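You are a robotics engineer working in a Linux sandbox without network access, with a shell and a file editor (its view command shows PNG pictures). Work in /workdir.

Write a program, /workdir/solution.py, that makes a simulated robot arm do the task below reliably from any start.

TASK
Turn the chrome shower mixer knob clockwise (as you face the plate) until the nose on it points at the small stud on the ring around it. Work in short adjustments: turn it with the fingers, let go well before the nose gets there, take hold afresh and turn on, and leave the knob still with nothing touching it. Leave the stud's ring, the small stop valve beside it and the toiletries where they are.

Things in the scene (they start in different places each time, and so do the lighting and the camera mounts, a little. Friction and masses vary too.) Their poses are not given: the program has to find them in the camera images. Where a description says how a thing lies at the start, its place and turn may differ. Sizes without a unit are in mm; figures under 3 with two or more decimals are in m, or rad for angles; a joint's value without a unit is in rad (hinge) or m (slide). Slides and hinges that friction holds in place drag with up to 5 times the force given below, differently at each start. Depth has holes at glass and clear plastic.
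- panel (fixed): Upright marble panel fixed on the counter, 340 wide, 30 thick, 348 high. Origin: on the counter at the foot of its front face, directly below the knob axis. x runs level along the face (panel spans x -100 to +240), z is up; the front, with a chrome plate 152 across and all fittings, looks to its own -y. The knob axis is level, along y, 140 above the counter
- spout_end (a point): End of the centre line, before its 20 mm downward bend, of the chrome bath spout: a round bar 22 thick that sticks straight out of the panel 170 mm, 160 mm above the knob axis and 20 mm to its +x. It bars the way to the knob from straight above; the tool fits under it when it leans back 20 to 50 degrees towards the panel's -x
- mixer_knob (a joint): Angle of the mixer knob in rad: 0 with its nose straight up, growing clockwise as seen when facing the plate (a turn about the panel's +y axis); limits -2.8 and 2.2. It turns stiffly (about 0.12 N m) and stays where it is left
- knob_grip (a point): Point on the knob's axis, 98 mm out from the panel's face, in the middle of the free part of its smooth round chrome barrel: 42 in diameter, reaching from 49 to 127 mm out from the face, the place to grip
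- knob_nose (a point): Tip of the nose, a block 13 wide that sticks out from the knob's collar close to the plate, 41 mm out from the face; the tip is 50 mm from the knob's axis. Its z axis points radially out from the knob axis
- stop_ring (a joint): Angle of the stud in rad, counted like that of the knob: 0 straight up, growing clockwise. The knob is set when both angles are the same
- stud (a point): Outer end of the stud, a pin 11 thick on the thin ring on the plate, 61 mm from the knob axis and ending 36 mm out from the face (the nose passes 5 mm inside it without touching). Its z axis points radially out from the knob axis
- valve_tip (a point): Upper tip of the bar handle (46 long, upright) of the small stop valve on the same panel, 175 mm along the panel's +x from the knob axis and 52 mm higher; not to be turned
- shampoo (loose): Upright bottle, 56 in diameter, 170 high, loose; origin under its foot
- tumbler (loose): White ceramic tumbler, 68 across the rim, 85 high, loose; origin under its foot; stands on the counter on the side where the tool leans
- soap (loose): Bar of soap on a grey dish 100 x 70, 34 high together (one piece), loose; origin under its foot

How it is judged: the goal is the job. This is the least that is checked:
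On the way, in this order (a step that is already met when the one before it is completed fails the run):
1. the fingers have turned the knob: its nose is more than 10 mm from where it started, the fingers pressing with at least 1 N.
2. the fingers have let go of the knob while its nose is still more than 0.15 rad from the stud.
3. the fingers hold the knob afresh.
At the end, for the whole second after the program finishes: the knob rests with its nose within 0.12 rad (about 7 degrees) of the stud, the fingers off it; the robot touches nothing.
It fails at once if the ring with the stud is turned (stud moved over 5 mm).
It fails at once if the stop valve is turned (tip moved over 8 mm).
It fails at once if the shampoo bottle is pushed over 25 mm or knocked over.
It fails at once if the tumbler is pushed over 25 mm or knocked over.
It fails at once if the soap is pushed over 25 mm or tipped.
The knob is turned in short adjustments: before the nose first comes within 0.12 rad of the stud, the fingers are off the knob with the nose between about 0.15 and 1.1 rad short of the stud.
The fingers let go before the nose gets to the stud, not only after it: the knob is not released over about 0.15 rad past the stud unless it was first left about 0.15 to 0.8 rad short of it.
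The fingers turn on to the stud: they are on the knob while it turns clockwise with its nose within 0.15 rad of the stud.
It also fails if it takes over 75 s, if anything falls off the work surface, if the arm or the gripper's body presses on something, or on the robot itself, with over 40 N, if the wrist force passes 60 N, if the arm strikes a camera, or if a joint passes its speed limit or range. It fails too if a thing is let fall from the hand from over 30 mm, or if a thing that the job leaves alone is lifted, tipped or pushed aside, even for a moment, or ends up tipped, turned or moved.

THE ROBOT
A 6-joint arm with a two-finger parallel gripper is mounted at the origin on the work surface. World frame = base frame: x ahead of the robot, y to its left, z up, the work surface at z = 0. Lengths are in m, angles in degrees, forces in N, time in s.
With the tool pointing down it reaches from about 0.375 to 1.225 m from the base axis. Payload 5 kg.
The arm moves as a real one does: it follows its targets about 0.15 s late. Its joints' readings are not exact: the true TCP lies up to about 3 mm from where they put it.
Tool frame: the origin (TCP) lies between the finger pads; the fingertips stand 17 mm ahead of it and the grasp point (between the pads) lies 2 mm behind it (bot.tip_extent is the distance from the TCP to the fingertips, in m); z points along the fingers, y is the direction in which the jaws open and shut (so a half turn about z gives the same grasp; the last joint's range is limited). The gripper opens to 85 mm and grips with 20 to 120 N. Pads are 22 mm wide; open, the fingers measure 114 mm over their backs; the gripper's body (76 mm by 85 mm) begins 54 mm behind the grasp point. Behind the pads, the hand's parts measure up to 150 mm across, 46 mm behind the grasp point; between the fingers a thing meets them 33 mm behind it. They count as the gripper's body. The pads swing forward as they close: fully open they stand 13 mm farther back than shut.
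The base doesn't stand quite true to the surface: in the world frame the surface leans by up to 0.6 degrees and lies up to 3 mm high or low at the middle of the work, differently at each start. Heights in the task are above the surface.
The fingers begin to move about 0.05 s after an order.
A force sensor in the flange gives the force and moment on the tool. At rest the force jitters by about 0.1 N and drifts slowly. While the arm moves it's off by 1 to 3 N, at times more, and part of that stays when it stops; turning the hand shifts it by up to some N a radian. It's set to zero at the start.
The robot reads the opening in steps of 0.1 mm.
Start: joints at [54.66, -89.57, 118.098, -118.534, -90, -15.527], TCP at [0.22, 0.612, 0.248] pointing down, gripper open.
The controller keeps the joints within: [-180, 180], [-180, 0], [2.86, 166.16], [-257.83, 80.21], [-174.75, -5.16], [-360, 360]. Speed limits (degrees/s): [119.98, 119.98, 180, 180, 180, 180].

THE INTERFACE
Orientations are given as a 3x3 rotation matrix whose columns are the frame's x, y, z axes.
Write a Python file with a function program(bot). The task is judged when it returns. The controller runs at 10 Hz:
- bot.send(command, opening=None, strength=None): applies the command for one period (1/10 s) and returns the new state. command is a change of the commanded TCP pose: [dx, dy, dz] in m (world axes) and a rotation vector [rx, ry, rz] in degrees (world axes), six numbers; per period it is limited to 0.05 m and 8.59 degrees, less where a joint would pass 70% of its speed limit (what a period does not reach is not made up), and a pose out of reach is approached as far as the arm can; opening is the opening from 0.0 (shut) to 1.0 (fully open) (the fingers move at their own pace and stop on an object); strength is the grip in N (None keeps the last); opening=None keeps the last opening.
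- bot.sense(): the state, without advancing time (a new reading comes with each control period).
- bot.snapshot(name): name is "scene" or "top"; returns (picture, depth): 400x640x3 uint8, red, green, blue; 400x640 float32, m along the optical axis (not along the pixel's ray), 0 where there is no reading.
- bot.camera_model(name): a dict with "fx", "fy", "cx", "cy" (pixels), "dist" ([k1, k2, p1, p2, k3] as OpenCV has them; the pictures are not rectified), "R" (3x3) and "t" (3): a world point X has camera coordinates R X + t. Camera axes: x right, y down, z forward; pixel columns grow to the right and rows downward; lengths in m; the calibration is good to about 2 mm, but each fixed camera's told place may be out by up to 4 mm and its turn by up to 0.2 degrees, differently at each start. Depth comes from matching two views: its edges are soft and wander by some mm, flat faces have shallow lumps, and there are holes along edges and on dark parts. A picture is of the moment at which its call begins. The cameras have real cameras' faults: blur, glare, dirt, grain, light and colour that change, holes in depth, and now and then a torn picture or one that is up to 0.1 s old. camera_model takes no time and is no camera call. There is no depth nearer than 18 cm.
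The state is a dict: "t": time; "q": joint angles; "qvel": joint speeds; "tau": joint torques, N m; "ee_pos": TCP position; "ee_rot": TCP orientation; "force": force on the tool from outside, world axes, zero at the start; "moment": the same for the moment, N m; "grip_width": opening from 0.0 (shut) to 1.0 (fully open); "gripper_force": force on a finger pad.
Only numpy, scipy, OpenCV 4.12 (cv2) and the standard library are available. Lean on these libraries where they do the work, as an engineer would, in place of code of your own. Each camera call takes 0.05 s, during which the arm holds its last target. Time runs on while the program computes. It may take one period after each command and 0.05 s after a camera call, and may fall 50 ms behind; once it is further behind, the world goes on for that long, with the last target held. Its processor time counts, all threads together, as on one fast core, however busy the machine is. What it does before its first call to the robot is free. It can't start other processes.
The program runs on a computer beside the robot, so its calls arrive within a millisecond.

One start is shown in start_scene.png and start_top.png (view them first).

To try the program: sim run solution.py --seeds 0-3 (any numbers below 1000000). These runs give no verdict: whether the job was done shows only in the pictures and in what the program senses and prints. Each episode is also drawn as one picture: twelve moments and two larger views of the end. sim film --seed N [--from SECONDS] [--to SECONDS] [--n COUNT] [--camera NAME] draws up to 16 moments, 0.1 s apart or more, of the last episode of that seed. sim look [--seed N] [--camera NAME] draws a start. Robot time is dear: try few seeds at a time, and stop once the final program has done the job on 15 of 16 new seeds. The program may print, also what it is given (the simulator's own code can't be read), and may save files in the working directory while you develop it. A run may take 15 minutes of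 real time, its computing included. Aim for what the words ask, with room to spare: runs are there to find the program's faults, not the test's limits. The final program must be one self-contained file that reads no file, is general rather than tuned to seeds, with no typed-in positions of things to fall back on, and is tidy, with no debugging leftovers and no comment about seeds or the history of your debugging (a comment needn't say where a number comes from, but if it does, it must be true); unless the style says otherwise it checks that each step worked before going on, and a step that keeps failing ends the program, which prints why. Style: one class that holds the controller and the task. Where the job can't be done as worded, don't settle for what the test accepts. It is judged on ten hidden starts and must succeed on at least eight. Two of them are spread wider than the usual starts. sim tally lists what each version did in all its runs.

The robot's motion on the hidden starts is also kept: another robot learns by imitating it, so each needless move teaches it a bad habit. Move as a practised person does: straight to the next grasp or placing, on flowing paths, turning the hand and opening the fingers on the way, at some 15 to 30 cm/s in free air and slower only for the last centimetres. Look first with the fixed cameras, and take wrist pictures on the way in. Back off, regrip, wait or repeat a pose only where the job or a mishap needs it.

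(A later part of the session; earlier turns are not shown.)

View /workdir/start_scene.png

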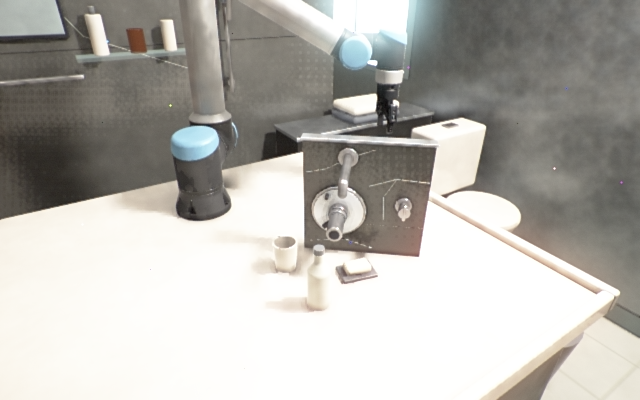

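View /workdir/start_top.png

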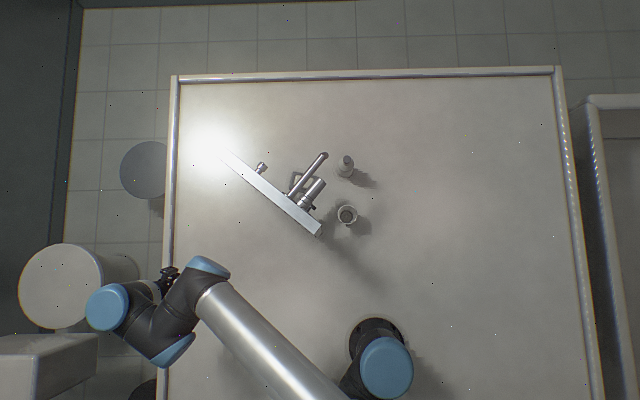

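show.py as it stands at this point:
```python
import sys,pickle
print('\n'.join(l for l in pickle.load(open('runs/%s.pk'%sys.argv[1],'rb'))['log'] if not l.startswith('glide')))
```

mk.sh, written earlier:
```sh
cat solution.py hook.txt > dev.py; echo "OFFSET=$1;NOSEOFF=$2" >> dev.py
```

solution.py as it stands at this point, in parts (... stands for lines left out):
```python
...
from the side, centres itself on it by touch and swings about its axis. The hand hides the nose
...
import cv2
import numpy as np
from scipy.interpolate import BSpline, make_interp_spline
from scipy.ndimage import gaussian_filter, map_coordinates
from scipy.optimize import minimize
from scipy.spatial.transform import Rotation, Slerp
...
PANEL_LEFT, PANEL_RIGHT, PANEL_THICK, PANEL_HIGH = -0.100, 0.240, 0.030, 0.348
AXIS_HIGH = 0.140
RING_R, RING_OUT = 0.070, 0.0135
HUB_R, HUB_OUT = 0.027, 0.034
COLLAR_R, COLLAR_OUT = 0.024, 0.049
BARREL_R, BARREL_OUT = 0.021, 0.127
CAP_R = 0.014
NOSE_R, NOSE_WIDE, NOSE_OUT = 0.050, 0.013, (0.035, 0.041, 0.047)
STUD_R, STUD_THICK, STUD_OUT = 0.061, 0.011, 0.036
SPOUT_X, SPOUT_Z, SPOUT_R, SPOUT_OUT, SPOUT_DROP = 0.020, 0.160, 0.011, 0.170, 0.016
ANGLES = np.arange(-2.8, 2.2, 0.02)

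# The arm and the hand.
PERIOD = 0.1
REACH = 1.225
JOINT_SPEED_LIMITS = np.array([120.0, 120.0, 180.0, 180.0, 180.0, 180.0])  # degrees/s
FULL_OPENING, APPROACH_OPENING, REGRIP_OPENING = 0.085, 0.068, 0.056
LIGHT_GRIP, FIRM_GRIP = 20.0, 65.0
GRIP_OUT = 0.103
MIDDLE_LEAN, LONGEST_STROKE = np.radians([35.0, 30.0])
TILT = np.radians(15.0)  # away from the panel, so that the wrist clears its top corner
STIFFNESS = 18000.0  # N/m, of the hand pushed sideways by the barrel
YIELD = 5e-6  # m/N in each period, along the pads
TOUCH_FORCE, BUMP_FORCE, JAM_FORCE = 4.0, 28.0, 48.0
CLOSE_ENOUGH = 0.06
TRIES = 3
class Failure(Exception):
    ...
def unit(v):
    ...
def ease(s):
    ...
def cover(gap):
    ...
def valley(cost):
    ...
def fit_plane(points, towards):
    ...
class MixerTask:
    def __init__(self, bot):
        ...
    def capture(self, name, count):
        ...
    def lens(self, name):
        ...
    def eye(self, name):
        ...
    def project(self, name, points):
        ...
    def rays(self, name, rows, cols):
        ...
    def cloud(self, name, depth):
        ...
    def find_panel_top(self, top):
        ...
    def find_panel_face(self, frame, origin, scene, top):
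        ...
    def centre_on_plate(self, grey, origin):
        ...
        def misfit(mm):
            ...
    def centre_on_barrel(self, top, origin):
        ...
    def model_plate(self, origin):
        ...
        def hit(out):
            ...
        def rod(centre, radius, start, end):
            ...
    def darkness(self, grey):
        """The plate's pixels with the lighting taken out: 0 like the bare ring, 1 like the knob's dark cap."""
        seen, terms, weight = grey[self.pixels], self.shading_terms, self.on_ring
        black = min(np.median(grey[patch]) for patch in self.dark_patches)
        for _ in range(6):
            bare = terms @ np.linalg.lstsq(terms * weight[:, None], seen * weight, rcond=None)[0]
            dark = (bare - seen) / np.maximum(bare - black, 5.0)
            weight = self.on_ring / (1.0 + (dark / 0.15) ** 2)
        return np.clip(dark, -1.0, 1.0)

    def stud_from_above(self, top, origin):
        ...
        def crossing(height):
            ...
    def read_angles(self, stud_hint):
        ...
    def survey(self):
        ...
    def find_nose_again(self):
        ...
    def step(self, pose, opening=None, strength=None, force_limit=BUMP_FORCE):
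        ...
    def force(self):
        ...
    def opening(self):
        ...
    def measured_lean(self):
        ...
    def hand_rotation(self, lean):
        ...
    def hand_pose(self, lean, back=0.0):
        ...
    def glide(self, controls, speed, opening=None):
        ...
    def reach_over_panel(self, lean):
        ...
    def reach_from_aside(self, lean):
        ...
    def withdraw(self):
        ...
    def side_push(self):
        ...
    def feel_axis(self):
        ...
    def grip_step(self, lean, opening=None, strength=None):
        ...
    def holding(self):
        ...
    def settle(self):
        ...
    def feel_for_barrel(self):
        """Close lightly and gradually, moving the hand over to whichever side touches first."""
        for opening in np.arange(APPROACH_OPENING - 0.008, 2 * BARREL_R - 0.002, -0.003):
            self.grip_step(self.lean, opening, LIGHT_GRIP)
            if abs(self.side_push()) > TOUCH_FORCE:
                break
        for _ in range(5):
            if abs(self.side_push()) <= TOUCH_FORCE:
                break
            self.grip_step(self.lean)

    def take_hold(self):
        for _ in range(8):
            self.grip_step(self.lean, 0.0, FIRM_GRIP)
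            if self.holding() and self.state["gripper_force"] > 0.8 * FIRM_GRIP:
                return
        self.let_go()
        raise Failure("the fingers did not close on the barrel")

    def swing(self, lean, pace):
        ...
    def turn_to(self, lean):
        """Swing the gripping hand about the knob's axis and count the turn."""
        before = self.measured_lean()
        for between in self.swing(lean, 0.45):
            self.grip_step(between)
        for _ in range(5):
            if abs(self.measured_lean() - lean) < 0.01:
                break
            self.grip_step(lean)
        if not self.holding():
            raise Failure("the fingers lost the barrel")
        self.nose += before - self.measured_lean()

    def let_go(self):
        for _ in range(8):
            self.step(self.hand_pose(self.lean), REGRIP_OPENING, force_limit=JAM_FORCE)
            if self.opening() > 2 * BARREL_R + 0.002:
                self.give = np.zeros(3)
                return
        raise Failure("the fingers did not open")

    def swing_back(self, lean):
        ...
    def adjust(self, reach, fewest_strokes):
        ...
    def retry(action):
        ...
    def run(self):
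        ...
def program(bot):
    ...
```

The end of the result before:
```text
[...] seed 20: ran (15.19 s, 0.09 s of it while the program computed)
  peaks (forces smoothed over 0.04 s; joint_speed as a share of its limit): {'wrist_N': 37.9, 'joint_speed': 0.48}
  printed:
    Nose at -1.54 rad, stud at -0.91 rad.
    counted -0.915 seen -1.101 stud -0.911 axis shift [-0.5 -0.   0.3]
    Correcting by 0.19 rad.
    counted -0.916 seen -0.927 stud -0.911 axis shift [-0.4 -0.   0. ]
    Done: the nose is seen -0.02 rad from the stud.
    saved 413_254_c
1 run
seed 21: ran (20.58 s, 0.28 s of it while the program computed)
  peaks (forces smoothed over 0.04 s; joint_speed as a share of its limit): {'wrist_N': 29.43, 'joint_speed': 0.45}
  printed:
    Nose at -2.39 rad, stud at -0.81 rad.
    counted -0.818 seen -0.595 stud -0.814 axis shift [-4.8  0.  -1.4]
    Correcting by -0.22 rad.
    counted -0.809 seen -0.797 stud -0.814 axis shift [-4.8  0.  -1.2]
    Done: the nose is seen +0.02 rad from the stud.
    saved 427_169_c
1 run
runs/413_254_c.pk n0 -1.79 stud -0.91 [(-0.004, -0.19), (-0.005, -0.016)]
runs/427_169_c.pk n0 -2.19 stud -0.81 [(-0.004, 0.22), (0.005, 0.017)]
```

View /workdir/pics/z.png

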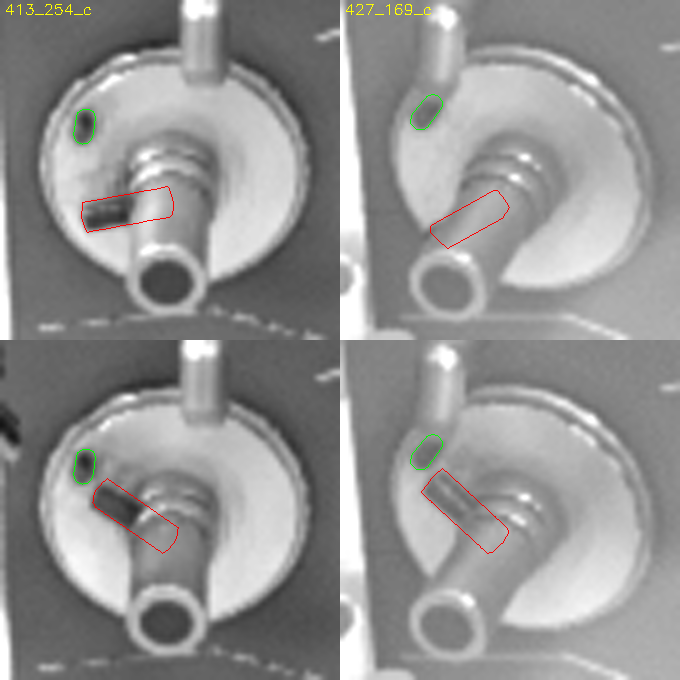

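```bash
cd /workdir; python3 show.py 413_254_c | head -28; python3 show.py 427_169_c | head -14
```

```text
settle           4.39 F [ 2.  -8.8 -6.5] w 68.0 g 0 lean 44.0 o [-6.  0. -5.] give [0. 0. 0.]
feel_for_barrel  4.49 F [-0.5 -0.3  0.4] w 62.2 g 0 lean 44.1 o [-6.  0. -5.] give [0. 0. 0.]
feel_for_barrel  4.59 F [-0.6 -0.5  0.3] w 57.2 g 0 lean 44.1 o [-6.  0. -5.] give [0. 0. 0.]
feel_for_barrel  4.69 F [ 9.9 15.  -7.5] w 54.3 g 8 lean 44.2 o [-6.  0. -5.] give [0. 0. 0.]
feel_for_barrel  4.79 F [-1.4  0.4 -0.3] w 54.1 g 1 lean 44.1 o [-0.5  0.   0.3] give [0. 0. 0.]
take_hold        4.89 F [-1.  -0.8  1.2] w 48.2 g 0 lean 44.1 o [-0.5  0.   0.3] give [0. 0. 0.]
take_hold        4.99 F [ 16.5  -0.4 -33.9] w 40.3 g 66 lean 44.1 o [-0.5  0.   0.3] give [0. 0. 0.]
turn_to          5.09 F [ 13.8  -6.1 -33.9] w 40.3 g 66 lean 44.0 o [-0.6  0.   0.2] give [ 0.1  0.  -0.2]
turn_to          5.19 F [ 10.2  -4.9 -28.8] w 40.3 g 66 lean 43.2 o [-0.8  0.   0.1] give [ 0.1  0.  -0.3]
turn_to          5.29 F [  6.4  -2.1 -20.9] w 40.3 g 65 lean 41.3 o [-0.8  0.   0.1] give [ 0.2  0.  -0.4]
turn_to          5.39 F [  2.9  -1.1 -15.6] w 40.3 g 64 lean 38.3 o [-0.8  0.   0.1] give [ 0.2  0.  -0.6]
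turn_to          5.49 F [-0.9 -1.2 -9.9] w 40.3 g 64 lean 34.8 o [-0.6  0.  -0. ] give [ 0.3  0.  -0.8]
turn_to          5.59 F [-6.  -1.4 -3. ] w 40.3 g 65 lean 31.4 o [-0.6  0.  -0. ] give [ 0.3  0.  -0.9]
turn_to          5.69 F [-9.3 -1.   3.2] w 40.2 g 66 lean 28.6 o [-0.6  0.  -0.1] give [ 0.3  0.  -1. ]
turn_to          5.79 F [-11.3  -1.5   7. ] w 40.2 g 66 lean 26.9 o [-0.5  0.  -0.1] give [ 0.2  0.  -1. ]
turn_to          5.89 F [-11.7  -1.1   6.6] w 40.2 g 66 lean 26.3 o [-0.5  0.  -0.1] give [ 0.2  0.  -1. ]
let_go           5.99 F [-0.5  0.2 -0.3] w 46.1 g 0 lean 26.1 o [-0.5  0.  -0.1] give [ 0.2  0.  -1. ]
swing_back       6.09 F [-0.3  0.8 -0.6] w 55.9 g 0 lean 26.3 o [-0.5  0.  -0.1] give [0. 0. 0.]
swing_back       6.19 F [-0.7  2.  -0.2] w 56.0 g 0 lean 27.6 o [-0.5  0.  -0.1] give [0. 0. 0.]
swing_back       6.29 F [ 0.3  1.1 -0.5] w 56.0 g 0 lean 30.9 o [-0.5  0.  -0.1] give [0. 0. 0.]
swing_back       6.39 F [-0.5  0.5  0.1] w 56.0 g 0 lean 35.5 o [-0.5  0.  -0.1] give [0. 0. 0.]
swing_back       6.49 F [-1.1 -1.3  0.1] w 56.0 g 0 lean 39.8 o [-0.5  0.  -0.1] give [0. 0. 0.]
settle           6.59 F [-1.4 -2.5  0.2] w 56.0 g 0 lean 42.6 o [-0.5  0.  -0.1] give [0. 0. 0.]
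settle           6.69 F [-0.7 -0.9  1.1] w 56.0 g 0 lean 43.7 o [-0.5  0.  -0.1] give [0. 0. 0.]
take_hold        6.79 F [-0.   0.5  0.1] w 50.2 g 0 lean 44.0 o [-0.5  0.  -0.1] give [0. 0. 0.]
take_hold        6.89 F [ 15.2   0.1 -24.7] w 40.3 g 68 lean 44.2 o [-0.5  0.  -0.1] give [0. 0. 0.]
turn_to          6.99 F [ 11.5   0.3 -19.9] w 40.3 g 68 lean 44.1 o [-0.7 -0.   0.2] give [-0.   0.   0.2]
turn_to          7.09 F [  7.8  -0.2 -15.6] w 40.3 g 67 lean 43.5 o [-0.7 -0.   0.3] give [0.  0.  0.2]
settle           4.78 F [2.6 2.6 0.8] w 68.0 g 0 lean 46.3 o [ 6. -0. -6.] give [0. 0. 0.]
feel_for_barrel  4.88 F [-0.3  0.3  0. ] w 62.2 g 0 lean 46.3 o [ 6. -0. -6.] give [0. 0. 0.]
feel_for_barrel  4.98 F [ 0.   0.4 -0.1] w 57.2 g 0 lean 46.3 o [ 6. -0. -6.] give [0. 0. 0.]
feel_for_barrel  5.08 F [-0.1  0.1 -0.2] w 54.2 g 0 lean 46.3 o [ 6. -0. -6.] give [0. 0. 0.]
feel_for_barrel  5.18 F [-0.1  0.  -0.2] w 51.2 g 0 lean 46.3 o [ 6. -0. -6.] give [0. 0. 0.]
feel_for_barrel  5.28 F [ -2.9 -15.3 -10.7] w 48.3 g 7 lean 46.2 o [ 6. -0. -6.] give [0. 0. 0.]
feel_for_barrel  5.38 F [-0.  -4.  -4.2] w 48.0 g 2 lean 46.2 o [ 3.  -0.  -9.1] give [0. 0. 0.]
take_hold        5.48 F [ -9.8 -34.7 -12.9] w 42.4 g 17 lean 46.2 o [ 3.  -0.  -9.1] give [0. 0. 0.]
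take_hold        5.58 F [  6.5  -1.9 -16.8] w 40.7 g 66 lean 46.2 o [ 2.7 -0.  -9.4] give [-0.   0.  -0.1]
turn_to          5.68 F [  7.4   4.6 -11.6] w 40.7 g 66 lean 46.2 o [ 2.9 -0.  -9.2] give [-0.   0.  -0.1]
turn_to          5.78 F [ 3.5  2.2 -9.2] w 40.7 g 66 lean 45.6 o [ 3.1 -0.  -9.1] give [ 0.   0.  -0.2]
turn_to          5.88 F [-0.1 -4.5 -9.6] w 40.7 g 66 lean 44.0 o [ 3.1 -0.  -9.1] give [ 0.   0.  -0.3]
turn_to          5.98 F [ -2.  -13.1 -12.7] w 40.7 g 66 lean 41.5 o [ 2.5 -0.  -8.8] give [-0.1  0.   0.2]
turn_to          6.08 F [ -4.5 -17.9 -12.7] w 40.7 g 66 lean 38.2 o [ 0.8  0.  -7.7] give [-0.6  0.   2.1]
```

```bash
cd /workdir; python3 - <<'E'
s=open('solution.py').read()
s=s.replace("LIGHT_GRIP, FIRM_GRIP = 20.0, 65.0","LIGHT_GRIP, FIRM_GRIP = 20.0, 50.0")
s=s.replace('''        for _ in range(8):
            self.grip_step(self.lean, 0.0, FIRM_GRIP)
''','''        """Meet the barrel lightly, then grip it firmly."""
        for _ in range(10):
            self.grip_step(self.lean, 0.0, FIRM_GRIP if self.holding() else LIGHT_GRIP)
''')
open('solution.py','w').write(s)
E
sim run solution.py --seeds 100-103
```

```text
seed 100: ran (13.69 s, 0.14 s of it while the program computed)
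  peaks (forces smoothed over 0.04 s; joint_speed as a share of its limit): {'wrist_N': 23.08, 'joint_speed': 0.43}
  printed:
    Nose at -1.69 rad, stud at -0.58 rad.
    Done: the nose is seen +0.02 rad from the stud.
seed 101: ran (15.24 s, 0.19 s of it while the program computed)
  peaks (forces smoothed over 0.04 s; joint_speed as a share of its limit): {'wrist_N': 16.85, 'joint_speed': 0.41}
  printed:
    Nose at -2.04 rad, stud at -0.68 rad.
    Done: the nose is seen +0.01 rad from the stud.
seed 102: ran (11.94 s, 0.19 s of it while the program computed)
  peaks (forces smoothed over 0.04 s; joint_speed as a share of its limit): {'wrist_N': 38.53, 'joint_speed': 0.48}
  printed:
    Nose at -1.73 rad, stud at -0.82 rad.
    Done: the nose is seen +0.01 rad from the stud.
seed 103: ran (14.99 s, 0.24 s of it while the program computed)
  peaks (forces smoothed over 0.04 s; joint_speed as a share of its limit): {'wrist_N': 22.99, 'joint_speed': 0.47}
  printed:
    Nose at -2.12 rad, stud at -0.89 rad.
    Done: the nose is seen +0.02 rad from the stud.
seed 100 drawn, picture: /workdir/pics/film_30_100.png
seed 101 drawn, picture: /workdir/pics/film_30_101.png
seed 102 drawn, picture: /workdir/pics/film_30_102.png
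seed 103 drawn, picture: /workdir/pics/film_30_103.png
4 run
```

```bash
cd /workdir; sh mk.sh "[0,0,0]" 0 d; sim run dev.py --seeds 102 | grep -v drawn; python3 show.py $(basename runs/*_d.pk .pk)
```

View /workdir/pics/film_30_102.png

```text
seed 102: ran (11.82 s, 0.07 s of it while the program computed)
  peaks (forces smoothed over 0.04 s; joint_speed as a share of its limit): {'wrist_N': 38.36, 'joint_speed': 0.48}
  printed:
    Nose at -1.73 rad, stud at -0.82 rad.
    counted -0.824 seen -0.818 stud -0.821 axis shift [-1.9  0.  -3.7]
    Done: the nose is seen +0.00 rad from the stud.
    saved 389_277_d
1 run
settle           4.27 F [-0.8  0.5  0.3] w 68.0 g 0 lean 48.0 o [0. 0. 0.] give [0. 0. 0.]
feel_for_barrel  4.37 F [-0.8 -0.2 -0.4] w 62.2 g 0 lean 48.0 o [0. 0. 0.] give [0. 0. 0.]
feel_for_barrel  4.47 F [-0.7 -0.6 -0.9] w 57.2 g 0 lean 48.0 o [0. 0. 0.] give [0. 0. 0.]
feel_for_barrel  4.57 F [-0.6 -0.4 -0.7] w 54.2 g 0 lean 48.0 o [0. 0. 0.] give [0. 0. 0.]
feel_for_barrel  4.67 F [-0.8 -0.7 -0.8] w 51.2 g 0 lean 48.0 o [0. 0. 0.] give [0. 0. 0.]
feel_for_barrel  4.77 F [ -1.2 -12.9 -11.7] w 48.3 g 6 lean 47.9 o [0. 0. 0.] give [0. 0. 0.]
feel_for_barrel  4.87 F [-0.6 -3.  -2.6] w 48.0 g 1 lean 47.9 o [-2.8  0.  -3.1] give [0. 0. 0.]
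take_hold        4.97 F [ -1.5 -30.8 -30.5] w 42.4 g 15 lean 47.9 o [-2.8  0.  -3.1] give [0. 0. 0.]
take_hold        5.07 F [ 11.6  -5.8 -31.5] w 40.6 g 49 lean 48.0 o [-3.  -0.  -3.3] give [-0.   0.  -0.2]
turn_to          5.17 F [  9.1   0.3 -20.4] w 40.6 g 48 lean 47.9 o [-2.9 -0.  -3.2] give [ 0.1  0.  -0.3]
turn_to          5.27 F [  5.2   1.6 -10.6] w 40.6 g 49 lean 47.5 o [-2.8 -0.  -3.1] give [ 0.1  0.  -0.4]
turn_to          5.37 F [ 1.3  1.6 -5.3] w 40.6 g 50 lean 46.2 o [-2.7  0.  -3.1] give [ 0.1  0.  -0.5]
turn_to          5.47 F [ 0.   0.6 -4.6] w 40.6 g 50 lean 44.2 o [-2.5  0.  -3.1] give [ 0.2  0.  -0.7]
turn_to          5.57 F [-0.4 -0.  -5.2] w 40.6 g 50 lean 41.4 o [-2.4 -0.  -3.2] give [ 0.2  0.  -0.8]
turn_to          5.67 F [-1.  -0.4 -5.9] w 40.6 g 50 lean 38.2 o [-2.4 -0.  -3.2] give [ 0.2  0.  -0.9]
turn_to          5.77 F [-2.4 -0.7 -2.8] w 40.6 g 50 lean 34.8 o [-2.3 -0.  -3.3] give [ 0.2  0.  -1. ]
turn_to          5.87 F [-4.1 -0.6 -0.2] w 40.5 g 50 lean 31.4 o [-2.2 -0.  -3.3] give [ 0.2  0.  -1.1]
turn_to          5.97 F [-8.  -0.9  5.1] w 40.5 g 51 lean 28.3 o [-2.1 -0.  -3.4] give [ 0.3  0.  -1.2]
turn_to          6.07 F [-9.8  0.1  9. ] w 40.5 g 51 lean 25.6 o [-2.1 -0.  -3.4] give [ 0.2  0.  -1.2]
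turn_to          6.17 F [-10.8  -0.2   9.6] w 40.5 g 52 lean 23.6 o [-2.   0.  -3.5] give [ 0.2  0.  -1.3]
turn_to          6.27 F [-9.  -1.3  6.7] w 40.5 g 52 lean 22.5 o [-2.   0.  -3.6] give [ 0.2  0.  -1.3]
turn_to          6.37 F [-7.6 -2.   3.5] w 40.5 g 52 lean 22.1 o [-2.   0.  -3.6] give [ 0.1  0.  -1.2]
let_go           6.47 F [-0.2 -1.1 -0.1] w 46.4 g 0 lean 22.0 o [-2.   0.  -3.6] give [ 0.1  0.  -1.2]
swing_back       6.57 F [-0.3 -0.8 -0.7] w 55.9 g 0 lean 22.1 o [-2.   0.  -3.6] give [0. 0. 0.]
swing_back       6.67 F [-0.  -0.1  0.6] w 56.0 g 0 lean 23.2 o [-2.   0.  -3.6] give [0. 0. 0.]
swing_back       6.77 F [ 0.2 -0.2 -0.4] w 56.0 g 0 lean 26.0 o [-2.   0.  -3.6] give [0. 0. 0.]
swing_back       6.87 F [ 0.1 -0.7 -0.6] w 56.0 g 0 lean 30.3 o [-2.   0.  -3.6] give [0. 0. 0.]
swing_back       6.97 F [ 0.1 -0.4 -0.9] w 56.0 g 0 lean 35.3 o [-2.   0.  -3.6] give [0. 0. 0.]
swing_back       7.07 F [ 0.1 -1.5  0.4] w 56.0 g 0 lean 40.3 o [-2.   0.  -3.6] give [0. 0. 0.]
swing_back       7.17 F [ 0.4 -1.4 -0.1] w 56.0 g 0 lean 44.4 o [-2.   0.  -3.6] give [0. 0. 0.]
settle           7.27 F [ 0.4 -0.9 -0. ] w 56.0 g 0 lean 46.8 o [-2.   0.  -3.6] give [0. 0. 0.]
settle           7.37 F [ 0.1 -0.4 -0.3] w 56.0 g 0 lean 47.7 o [-2.   0.  -3.6] give [0. 0. 0.]
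take_hold        7.47 F [-0.5 -0.   0.5] w 50.2 g 0 lean 48.0 o [-2.   0.  -3.6] give [0. 0. 0.]
take_hold        7.57 F [  5.   -1.1 -10.9] w 41.2 g 26 lean 48.1 o [-2.   0.  -3.6] give [0. 0. 0.]
take_hold        7.67 F [  8.   -2.  -19.5] w 40.5 g 55 lean 48.1 o [-2.   0.  -3.6] give [ 0.   0.  -0.1]
turn_to          7.77 F [  6.3  -1.7 -15.4] w 40.5 g 55 lean 48.0 o [-2.   0.  -3.6] give [ 0.1  0.  -0.2]
turn_to          7.87 F [  3.8  -0.7 -10.5] w 40.5 g 54 lean 47.6 o [-2.   0.  -3.7] give [ 0.1  0.  -0.3]
turn_to          7.97 F [ 2.1  0.3 -6.2] w 40.5 g 54 lean 46.3 o [-2.   0.  -3.6] give [ 0.1  0.  -0.4]
turn_to          8.07 F [ 0.4 -0.8 -4.9] w 40.5 g 53 lean 44.2 o [-1.9 -0.  -3.6] give [ 0.1  0.  -0.4]
turn_to          8.17 F [ 0.6 -0.9 -6.2] w 40.5 g 53 lean 41.5 o [-2.  -0.  -3.6] give [ 0.1  0.  -0.4]
turn_to          8.27 F [ 0.  -1.3 -6.3] w 40.5 g 53 lean 38.3 o [-2.  -0.  -3.6] give [ 0.1  0.  -0.4]
turn_to          8.37 F [-2.7 -0.8 -3.3] w 40.5 g 53 lean 34.9 o [-2.  -0.  -3.6] give [ 0.1  0.  -0.5]
turn_to          8.47 F [-4.3 -1.1  1.3] w 40.5 g 53 lean 31.4 o [-2.  -0.  -3.6] give [ 0.1  0.  -0.5]
turn_to          8.57 F [-7.2 -1.1  6.5] w 40.5 g 52 lean 28.3 o [-2.  -0.  -3.6] give [ 0.1  0.  -0.5]
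turn_to          8.67 F [-9.   0.2 10.1] w 40.5 g 52 lean 25.6 o [-2.  -0.  -3.6] give [ 0.1  0.  -0.4]
turn_to          8.77 F [-10.1   0.3  10.8] w 40.5 g 52 lean 23.6 o [-1.9 -0.  -3.7] give [ 0.   0.  -0.4]
turn_to          8.87 F [-7.6 -0.1  8.1] w 40.5 g 52 lean 22.5 o [-1.9  0.  -3.7] give [-0.   0.  -0.4]
turn_to          8.97 F [-6.2 -0.9  5. ] w 40.5 g 52 lean 22.1 o [-1.9  0.  -3.7] give [-0.   0.  -0.4]
let_go           9.07 F [ 0.4 -0.7 -0.3] w 46.4 g 0 lean 22.0 o [-1.9  0.  -3.7] give [-0.   0.  -0.4]
```

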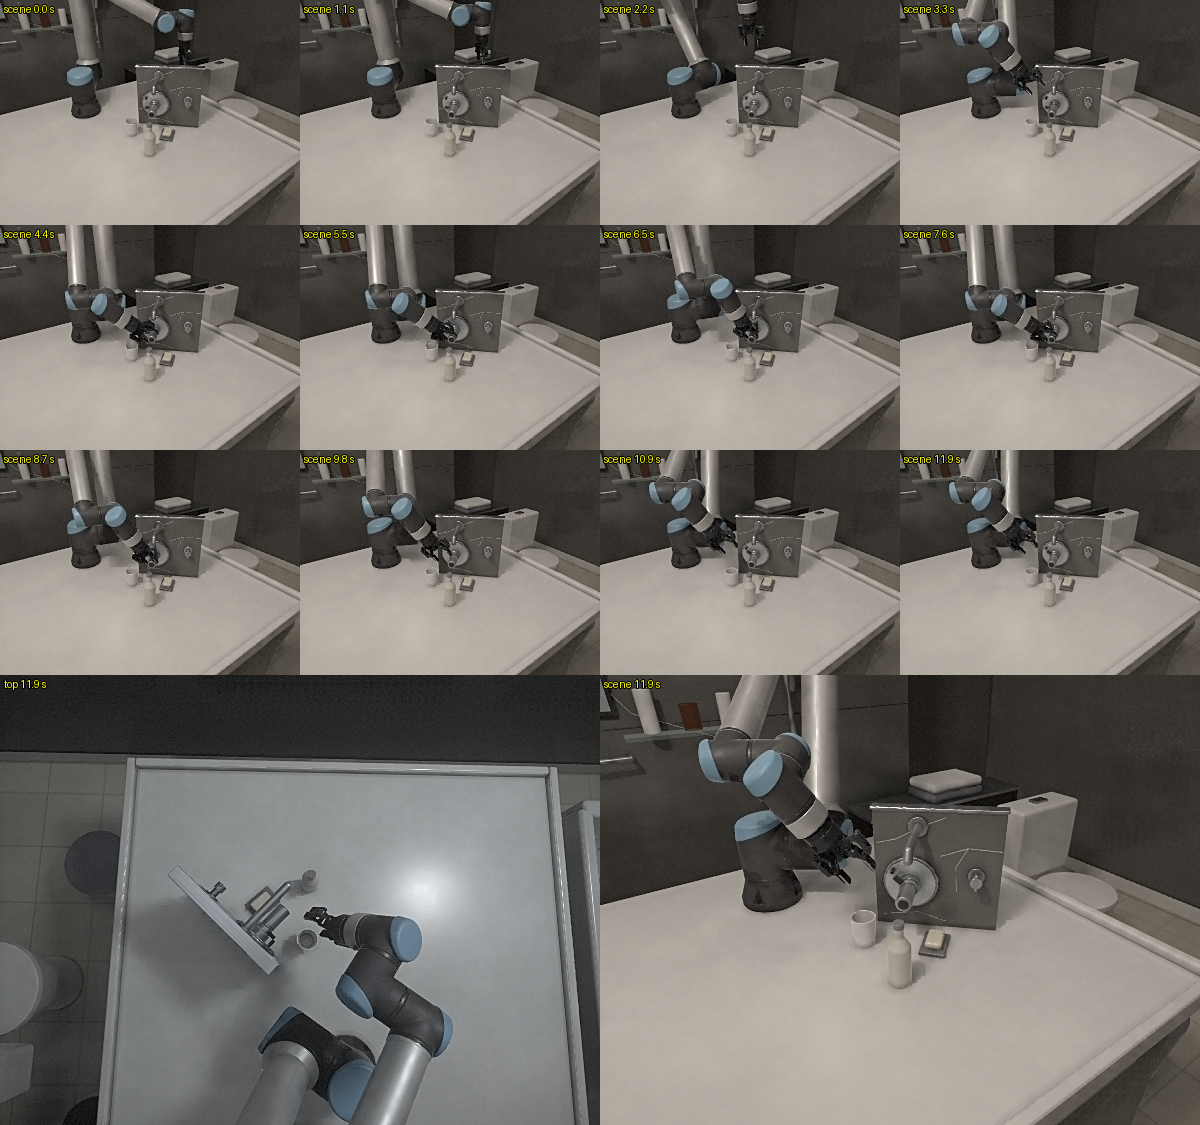

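```bash
cd /workdir; python3 - <<'E'
s=open('solution.py').read()
old='''        for _ in range(5):
            if abs(self.side_push()) <= TOUCH_FORCE:
                break
            self.grip_step(self.lean)
'''
assert old in s
s=s.replace(old,'''        for _ in range(6):
            still_to_go = (self.position - self.state["ee_pos"]) @ self.rotation[:, 1]
            if abs(self.side_push()) <= TOUCH_FORCE and abs(still_to_go) < 0.0008:
                break
            self.grip_step(self.lean)
''')
open('solution.py','w').write(s)
E
sim run solution.py --seeds 102 | head -5; sim run solution.py --seeds 200-207 | grep -v drawn
```

```text
seed 102: ran (12.24 s, 0.19 s of it while the program computed)
  peaks (forces smoothed over 0.04 s; joint_speed as a share of its limit): {'wrist_N': 22.19, 'joint_speed': 0.48}
  printed:
    Nose at -1.73 rad, stud at -0.82 rad.
    Done: the nose is seen +0.01 rad from the stud.
seed 200: ran (15.47 s, 0.22 s of it while the program computed)
  peaks (forces smoothed over 0.04 s; joint_speed as a share of its limit): {'wrist_N': 22.3, 'joint_speed': 0.46}
  printed:
    Nose at -2.20 rad, stud at -0.63 rad.
    Done: the nose is seen +0.00 rad from the stud.
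seed 201: ran (14.47 s, 0.22 s of it while the program computed)
  peaks (forces smoothed over 0.04 s; joint_speed as a share of its limit): {'wrist_N': 17.97, 'joint_speed': 0.47}
  printed:
    Nose at -1.84 rad, stud at -0.76 rad.
    Done: the nose is seen +0.02 rad from the stud.
seed 202: ran (14.73 s, 0.18 s of it while the program computed)
  peaks (forces smoothed over 0.04 s; joint_speed as a share of its limit): {'wrist_N': 21.77, 'joint_speed': 0.48}
  printed:
    Nose at -2.18 rad, stud at -0.63 rad.
    Done: the nose is seen -0.00 rad from the stud.
seed 203: ran (13.62 s, 0.17 s of it while the program computed)
  peaks (forces smoothed over 0.04 s; joint_speed as a share of its limit): {'wrist_N': 23.8, 'joint_speed': 0.44}
  printed:
    Nose at -2.01 rad, stud at -0.90 rad.
    Done: the nose is seen +0.06 rad from the stud.
seed 204: ran (14.0 s, 0.15 s of it while the program computed)
  peaks (forces smoothed over 0.04 s; joint_speed as a share of its limit): {'wrist_N': 19.14, 'joint_speed': 0.4}
  printed:
    Nose at -1.96 rad, stud at -0.82 rad.
    Done: the nose is seen +0.01 rad from the stud.
seed 205: ran (14.77 s, 0.23 s of it while the program computed)
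  peaks (forces smoothed over 0.04 s; joint_speed as a share of its limit): {'wrist_N': 18.02, 'joint_speed': 0.43}
  printed:
    Nose at -2.05 rad, stud at -0.75 rad.
    Done: the nose is seen +0.03 rad from the stud.
seed 206: ran (14.68 s, 0.23 s of it while the program computed)
  peaks (forces smoothed over 0.04 s; joint_speed as a share of its limit): {'wrist_N': 18.44, 'joint_speed': 0.43}
  printed:
    Nose at -1.79 rad, stud at -0.54 rad.
    Done: the nose is seen -0.00 rad from the stud.
seed 207: ran (17.88 s, 0.13 s of it while the program computed)
  peaks (forces smoothed over 0.04 s; joint_speed as a share of its limit): {'wrist_N': 14.47, 'joint_speed': 0.45}
  printed:
    Nose at -2.30 rad, stud at -0.44 rad.
    Done: the nose is seen +0.01 rad from the stud.
8 run
```

```bash
cd /workdir; sim run solution.py --seeds 208-215 | grep -v drawn; sim tally; cat > ends.py <<'E'
import cv2,glob,numpy as np
A=[]
for s in range(200,216):
    im=cv2.imread(sorted(glob.glob(f'pics/film_*_{s}.png'))[-1])[675:,600:]
    A.append(im)
ref=cv2.imread('pics/film_30_102.png')[675:,600:]
T=cv2.cvtColor(ref[175:245,280:345],cv2.COLOR_BGR2GRAY);o=[]
for s,im in zip(range(200,216),A):
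    g=cv2.cvtColor(im,cv2.COLOR_BGR2GRAY)[140:320,230:420]
    _,_,_,(x,y)=cv2.minMaxLoc(cv2.matchTemplate(g,T,cv2.TM_CCOEFF_NORMED));x+=230+32;y+=140+35
    c=im[y-48:y+42,x-45:x+45].astype(float);c=np.clip(c/np.percentile(c,95)*225,0,255).astype(np.uint8)
    c=cv2.resize(c,(450,450),interpolation=cv2.INTER_CUBIC);cv2.putText(c,str(s),(5,20),0,.7,(0,255,255),2);o.append(c)
cv2.imwrite('pics/ends.png',np.vstack([np.hstack(o[i:i+4]) for i in range(0,16,4)]))
E
python3 ends.py
```

View /workdir/pics/ends.png

```text
seed 208: ran (12.02 s, 0.17 s of it while the program computed)
  peaks (forces smoothed over 0.04 s; joint_speed as a share of its limit): {'wrist_N': 19.01, 'joint_speed': 0.48}
  printed:
    Nose at -1.80 rad, stud at -0.79 rad.
    Done: the nose is seen +0.03 rad from the stud.
seed 209: ran (12.13 s, 0.18 s of it while the program computed)
  peaks (forces smoothed over 0.04 s; joint_speed as a share of its limit): {'wrist_N': 27.87, 'joint_speed': 0.45}
  printed:
    Nose at -1.84 rad, stud at -0.85 rad.
    Done: the nose is seen +0.02 rad from the stud.
seed 210: ran (14.44 s, 0.19 s of it while the program computed)
  peaks (forces smoothed over 0.04 s; joint_speed as a share of its limit): {'wrist_N': 17.68, 'joint_speed': 0.47}
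  printed:
    Nose at -1.84 rad, stud at -0.66 rad.
    Done: the nose is seen +0.00 rad from the stud.
seed 211: ran (15.54 s, 0.19 s of it while the program computed)
  peaks (forces smoothed over 0.04 s; joint_speed as a share of its limit): {'wrist_N': 23.3, 'joint_speed': 0.48}
  printed:
    Nose at -1.82 rad, stud at -0.26 rad.
    Done: the nose is seen -0.01 rad from the stud.
seed 212: ran (16.84 s, 0.19 s of it while the program computed)
  peaks (forces smoothed over 0.04 s; joint_speed as a share of its limit): {'wrist_N': 13.19, 'joint_speed': 0.46}
  printed:
    Nose at -1.96 rad, stud at -0.38 rad.
    Done: the nose is seen -0.01 rad from the stud.
seed 213: ran (15.03 s, 0.18 s of it while the program computed)
  peaks (forces smoothed over 0.04 s; joint_speed as a share of its limit): {'wrist_N': 18.64, 'joint_speed': 0.45}
  printed:
    Nose at -2.07 rad, stud at -0.72 rad.
    Done: the nose is seen +0.03 rad from the stud.
seed 214: ran (15.09 s, 0.14 s of it while the program computed)
  peaks (forces smoothed over 0.04 s; joint_speed as a share of its limit): {'wrist_N': 15.81, 'joint_speed': 0.47}
  printed:
    Nose at -2.22 rad, stud at -0.71 rad.
    Done: the nose is seen +0.01 rad from the stud.
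seed 215: ran (12.24 s, 0.19 s of it while the program computed)
  peaks (forces smoothed over 0.04 s; joint_speed as a share of its limit): {'wrist_N': 14.94, 'joint_speed': 0.46}
  printed:
    Nose at -1.68 rad, stud at -0.92 rad.
    Done: the nose is seen -0.01 rad from the stud.
8 run
version 1, cap.py: 16 runs, on seeds 0-15; peak wrist force 0 N, highest fall 0 mm, largest shift of a thing to be left alone 0 mm
version 2, dev.py: 1 runs, on seeds 13; peak wrist force 29 N, highest fall 0 mm, largest shift of a thing to be left alone 0 mm
version 3, dev.py: 1 runs, on seeds 10; peak wrist force 62 N, highest fall 0 mm, largest shift of a thing to be left alone 0 mm
version 4, dev.py: 1 runs, on seeds 10; peak wrist force 30 N, highest fall 0 mm, largest shift of a thing to be left alone 0 mm
version 5, dev.py: 5 runs, on seeds 1-4,6; peak wrist force 28 N, highest fall 0 mm, largest shift of a thing to be left alone 0 mm
version 6, dev.py: 1 runs, on seeds 20; peak wrist force 38 N, highest fall 0 mm, largest shift of a thing to be left alone 0 mm
version 7, dev.py: 1 runs, on seeds 21; peak wrist force 29 N, highest fall 0 mm, largest shift of a thing to be left alone 0 mm
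version 8, solution.py: 4 runs, on seeds 100-103; peak wrist force 38 N, highest fall 0 mm, largest shift of a thing to be left alone 0 mm
version 9, dev.py: 1 runs, on seeds 102; peak wrist force 38 N, highest fall 0 mm, largest shift of a thing to be left alone 0 mm
version 10, solution.py as it stands: 17 runs, on seeds 102,200-215; peak wrist force 28 N, highest fall 0 mm, largest shift of a thing to be left alone 0 mm
```

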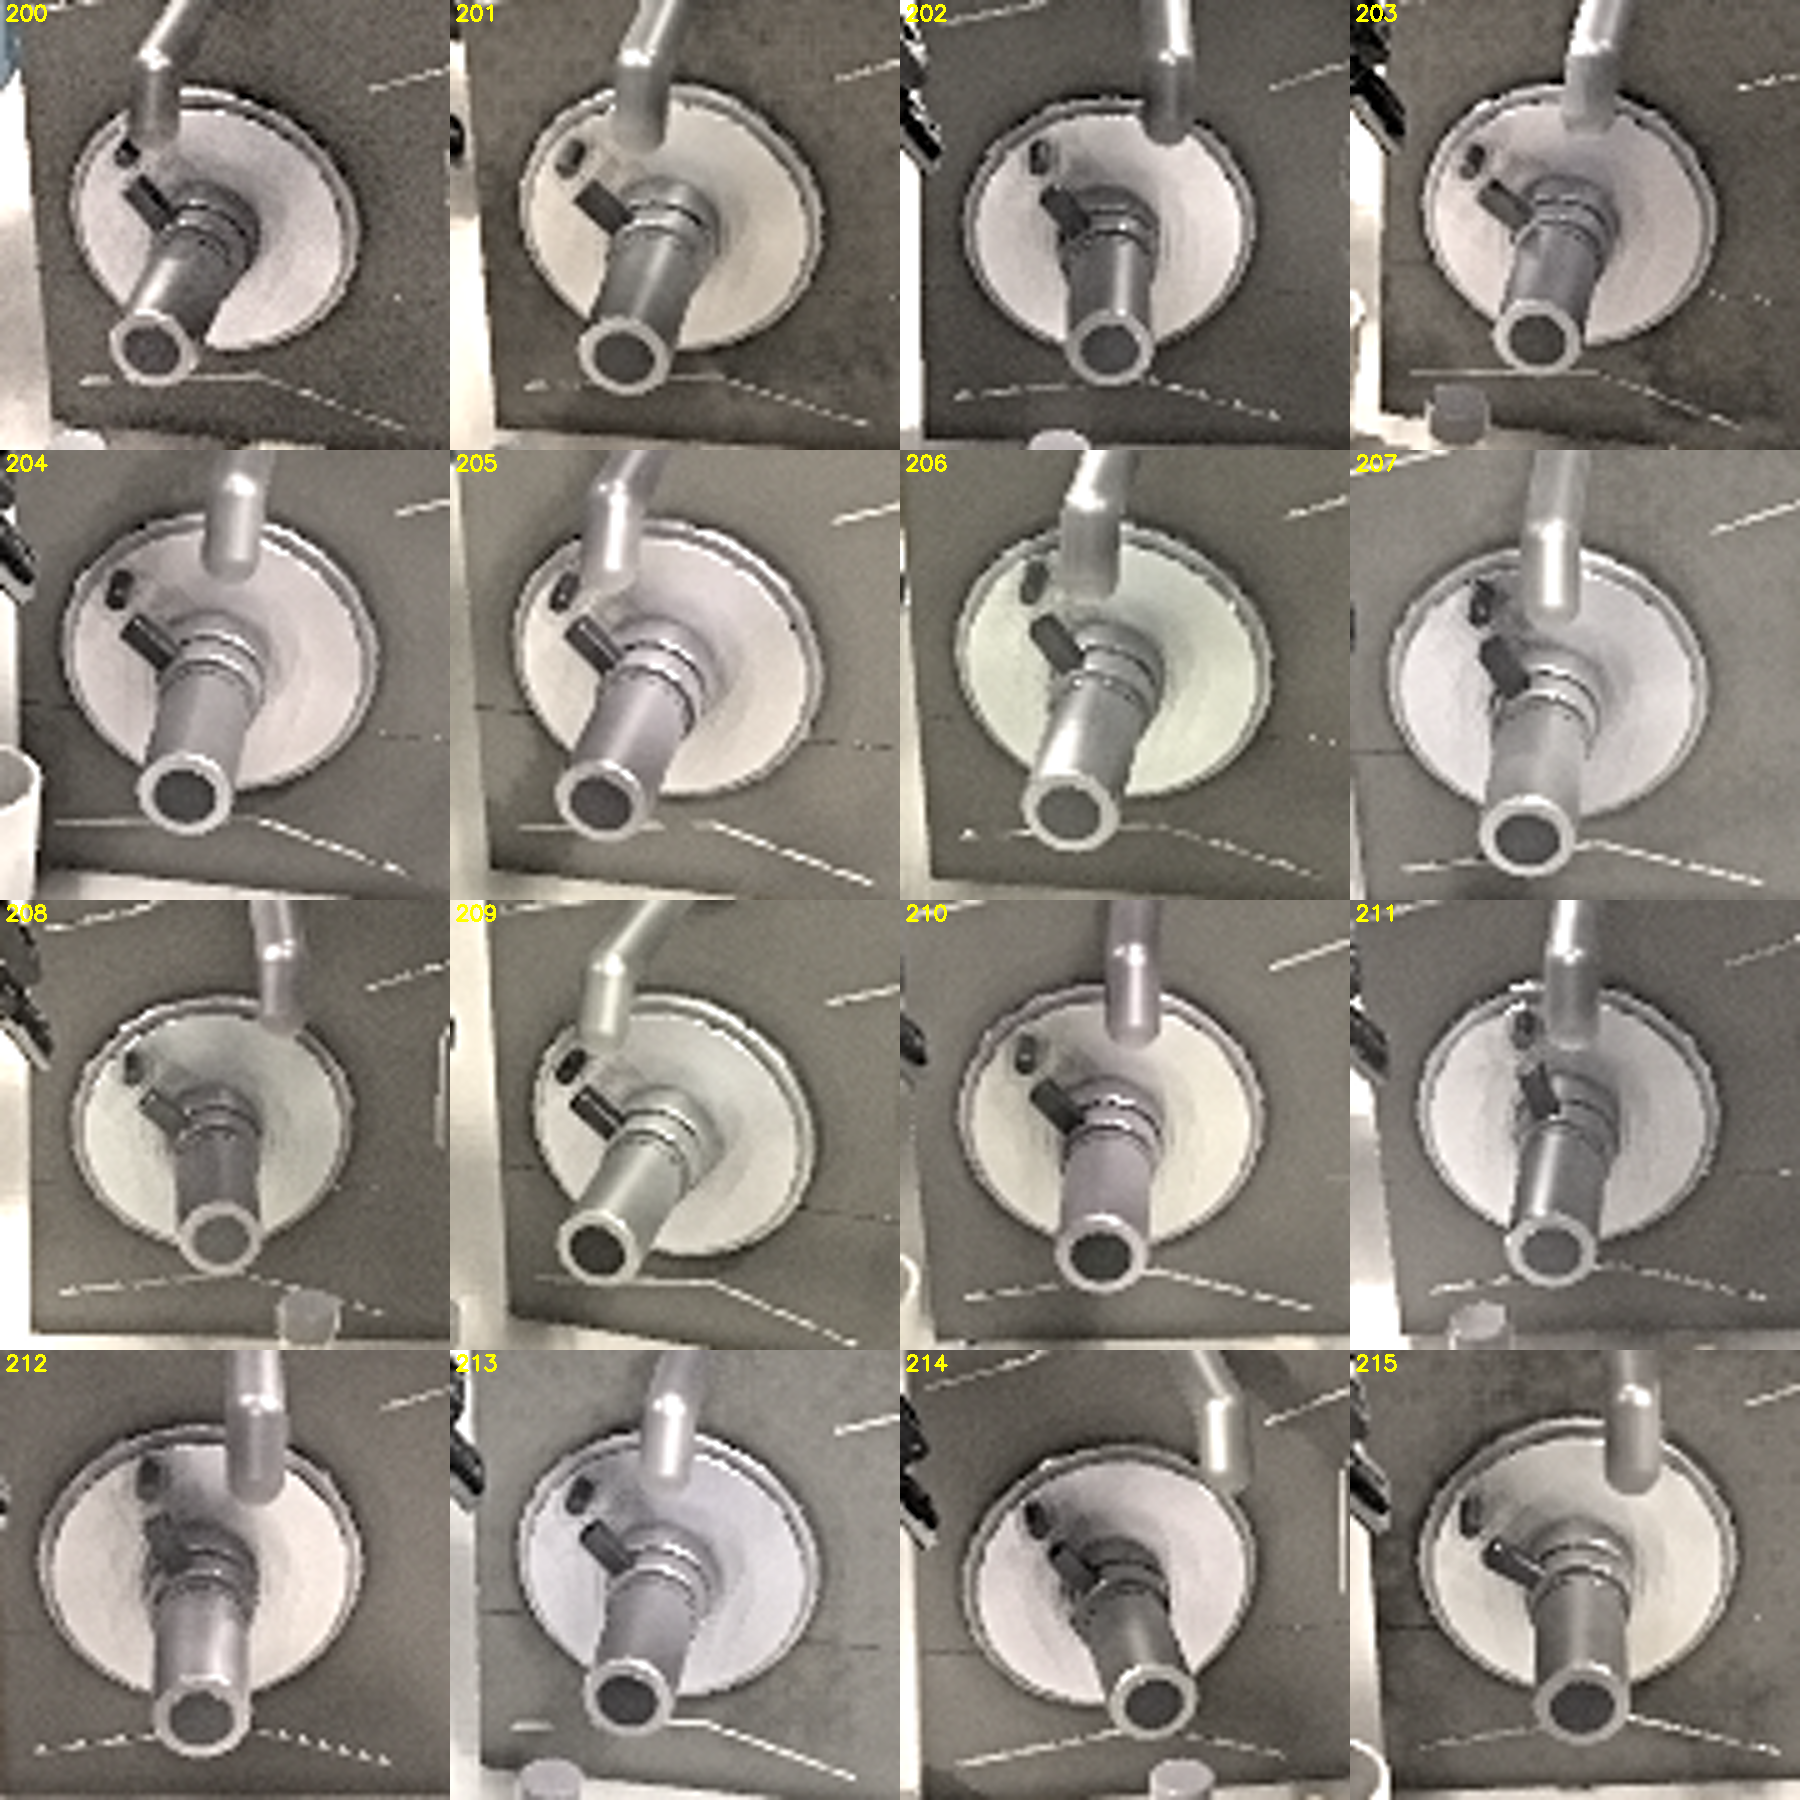

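```bash
cd /workdir; grep -n -i -E "dbg|seed|pickle|open\(|debug" solution.py; wc -l solution.py; sed -n '/---- working the knob/,$p' solution.py; rm -rf dev.py cap.py hook.txt exp1.* mk.sh v.py show.py res.py ends.py path.py off.py geo.py per.py clr.py kin.py poses.pk runs data __pycache__; ls
```

```text
536 solution.py
    # ---- working the knob ----

    def side_push(self):
        return self.force() @ self.state["ee_rot"][:, 1]

    def feel_axis(self):
        """Correct the knob's axis from the sideways push on the fingers, as a Kalman filter does."""
        jaws = self.state["ee_rot"][:, 1]
        push, slack = self.side_push(), max(self.opening() / 2 - BARREL_R, 0.0)
        if slack > 0 and abs(push) < TOUCH_FORCE:
            return
        off = (self.state["ee_pos"] - self.origin) @ jaws + push / STIFFNESS + np.sign(push) * slack
        covariance = self.origin_covariance + 0.0003 ** 2 * np.eye(3)
        gain = covariance @ jaws / (jaws @ covariance @ jaws + 0.0005 ** 2)
        self.origin = self.origin + gain * off
        self.origin_covariance = covariance - np.outer(gain, jaws @ covariance)

    def grip_step(self, lean, opening=None, strength=None):
        """One period with the fingers on the barrel, yielding to it so that the pads need not slide."""
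        before = self.origin
        self.feel_axis()
        if self.holding():
            # Along the pads the grip is very stiff: there the hand follows their pull, not the new axis.
            shift = YIELD * self.force() - (self.origin - before)
            self.give = self.give + shift @ self.rotation * [1, 0, 1]
        self.step(self.hand_pose(lean), opening, strength, JAM_FORCE)
        self.lean = lean

    def holding(self):
        return abs(self.opening() - 2 * BARREL_R) < 0.004 and self.state["gripper_force"] > 10.0

    def settle(self):
        """Let the hand, which follows its targets late, arrive around the barrel."""
        for _ in range(10):
            self.step(self.hand_pose(self.lean))
            if (np.linalg.norm(self.state["ee_pos"] - self.position) < 0.003
                    and abs(self.measured_lean() - self.lean) < 0.02):
                self.force_zero = self.state["force"]
                return
        raise Failure("the hand did not arrive at the knob")

    def feel_for_barrel(self):
        """Close lightly and gradually, moving the hand over to whichever side touches first."""
        for opening in np.arange(APPROACH_OPENING - 0.008, 2 * BARREL_R - 0.002, -0.003):
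            self.grip_step(self.lean, opening, LIGHT_GRIP)
            if abs(self.side_push()) > TOUCH_FORCE:
                break
        for _ in range(6):
            still_to_go = (self.position - self.state["ee_pos"]) @ self.rotation[:, 1]
            if abs(self.side_push()) <= TOUCH_FORCE and abs(still_to_go) < 0.0008:
                break
            self.grip_step(self.lean)

    def take_hold(self):
        """Meet the barrel lightly, then grip it firmly."""
        for _ in range(10):
            self.grip_step(self.lean, 0.0, FIRM_GRIP if self.holding() else LIGHT_GRIP)
            if self.holding() and self.state["gripper_force"] > 0.8 * FIRM_GRIP:
                return
        self.let_go()
        raise Failure("the fingers did not close on the barrel")

    def swing(self, lean, pace):
        """Leans, one per period, that ease from the present one to the given one at a mean pace in rad/s."""
        count = max(4, int(np.ceil(abs(lean - self.lean) / (pace * PERIOD))))
        return self.lean + (lean - self.lean) * ease(np.arange(1, count + 1) / count)

    def turn_to(self, lean):
        """Swing the gripping hand about the knob's axis and count the turn."""
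        before = self.measured_lean()
        for between in self.swing(lean, 0.45):
            self.grip_step(between)
        for _ in range(5):
            if abs(self.measured_lean() - lean) < 0.01:
                break
            self.grip_step(lean)
        if not self.holding():
            raise Failure("the fingers lost the barrel")
        self.nose += before - self.measured_lean()

    def let_go(self):
        for _ in range(8):
            self.step(self.hand_pose(self.lean), REGRIP_OPENING, force_limit=JAM_FORCE)
            if self.opening() > 2 * BARREL_R + 0.002:
                self.give = np.zeros(3)
                return
        raise Failure("the fingers did not open")

    def swing_back(self, lean):
        for between in self.swing(lean, 0.75):
            self.step(self.hand_pose(between))
        self.lean = lean
        self.settle()

    def adjust(self, reach, fewest_strokes):
        """Reach for the knob, bring the nose to the stud in equal strokes, withdraw and look."""
        count = max(fewest_strokes, int(np.ceil(abs(self.stud - self.nose) / LONGEST_STROKE)))
        for left in range(count, 0, -1):
            stroke = np.clip((self.stud - self.nose) / left, -LONGEST_STROKE, LONGEST_STROKE)
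            if left == count:
                reach(MIDDLE_LEAN + stroke / 2)
                self.settle()
                self.feel_for_barrel()
            else:
                self.swing_back(MIDDLE_LEAN + stroke / 2)
            self.retry(self.take_hold)
            self.turn_to(self.measured_lean() - stroke)
            self.let_go()
        self.withdraw()
        self.nose = self.find_nose_again()

    @staticmethod
    def retry(action):
        for _ in range(TRIES - 1):
            try:
                return action()
            except Failure as reason:
                print(f"Trying again: {reason}.")
        return action()

    def run(self):
        self.retry(self.survey)
        print(f"Nose at {self.nose:.2f} rad, stud at {self.stud:.2f} rad.")
        self.adjust(self.reach_over_panel, fewest_strokes=2)
        for _ in range(TRIES):
            if abs(self.stud - self.nose) <= CLOSE_ENOUGH:
                break
            print(f"Correcting by {self.stud - self.nose:.2f} rad.")
            self.adjust(self.reach_from_aside, fewest_strokes=1)
        if abs(self.stud - self.nose) > CLOSE_ENOUGH:
            raise Failure(f"the nose is still {self.stud - self.nose:.2f} rad from the stud")
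        print(f"Done: the nose is seen {self.nose - self.stud:+.2f} rad from the stud.")


def program(bot):
    try:
        MixerTask(bot).run()
    except Failure as reason:
        print(f"Stopped: {reason}.")
pics
solution.py
start_scene.png
start_top.png
```

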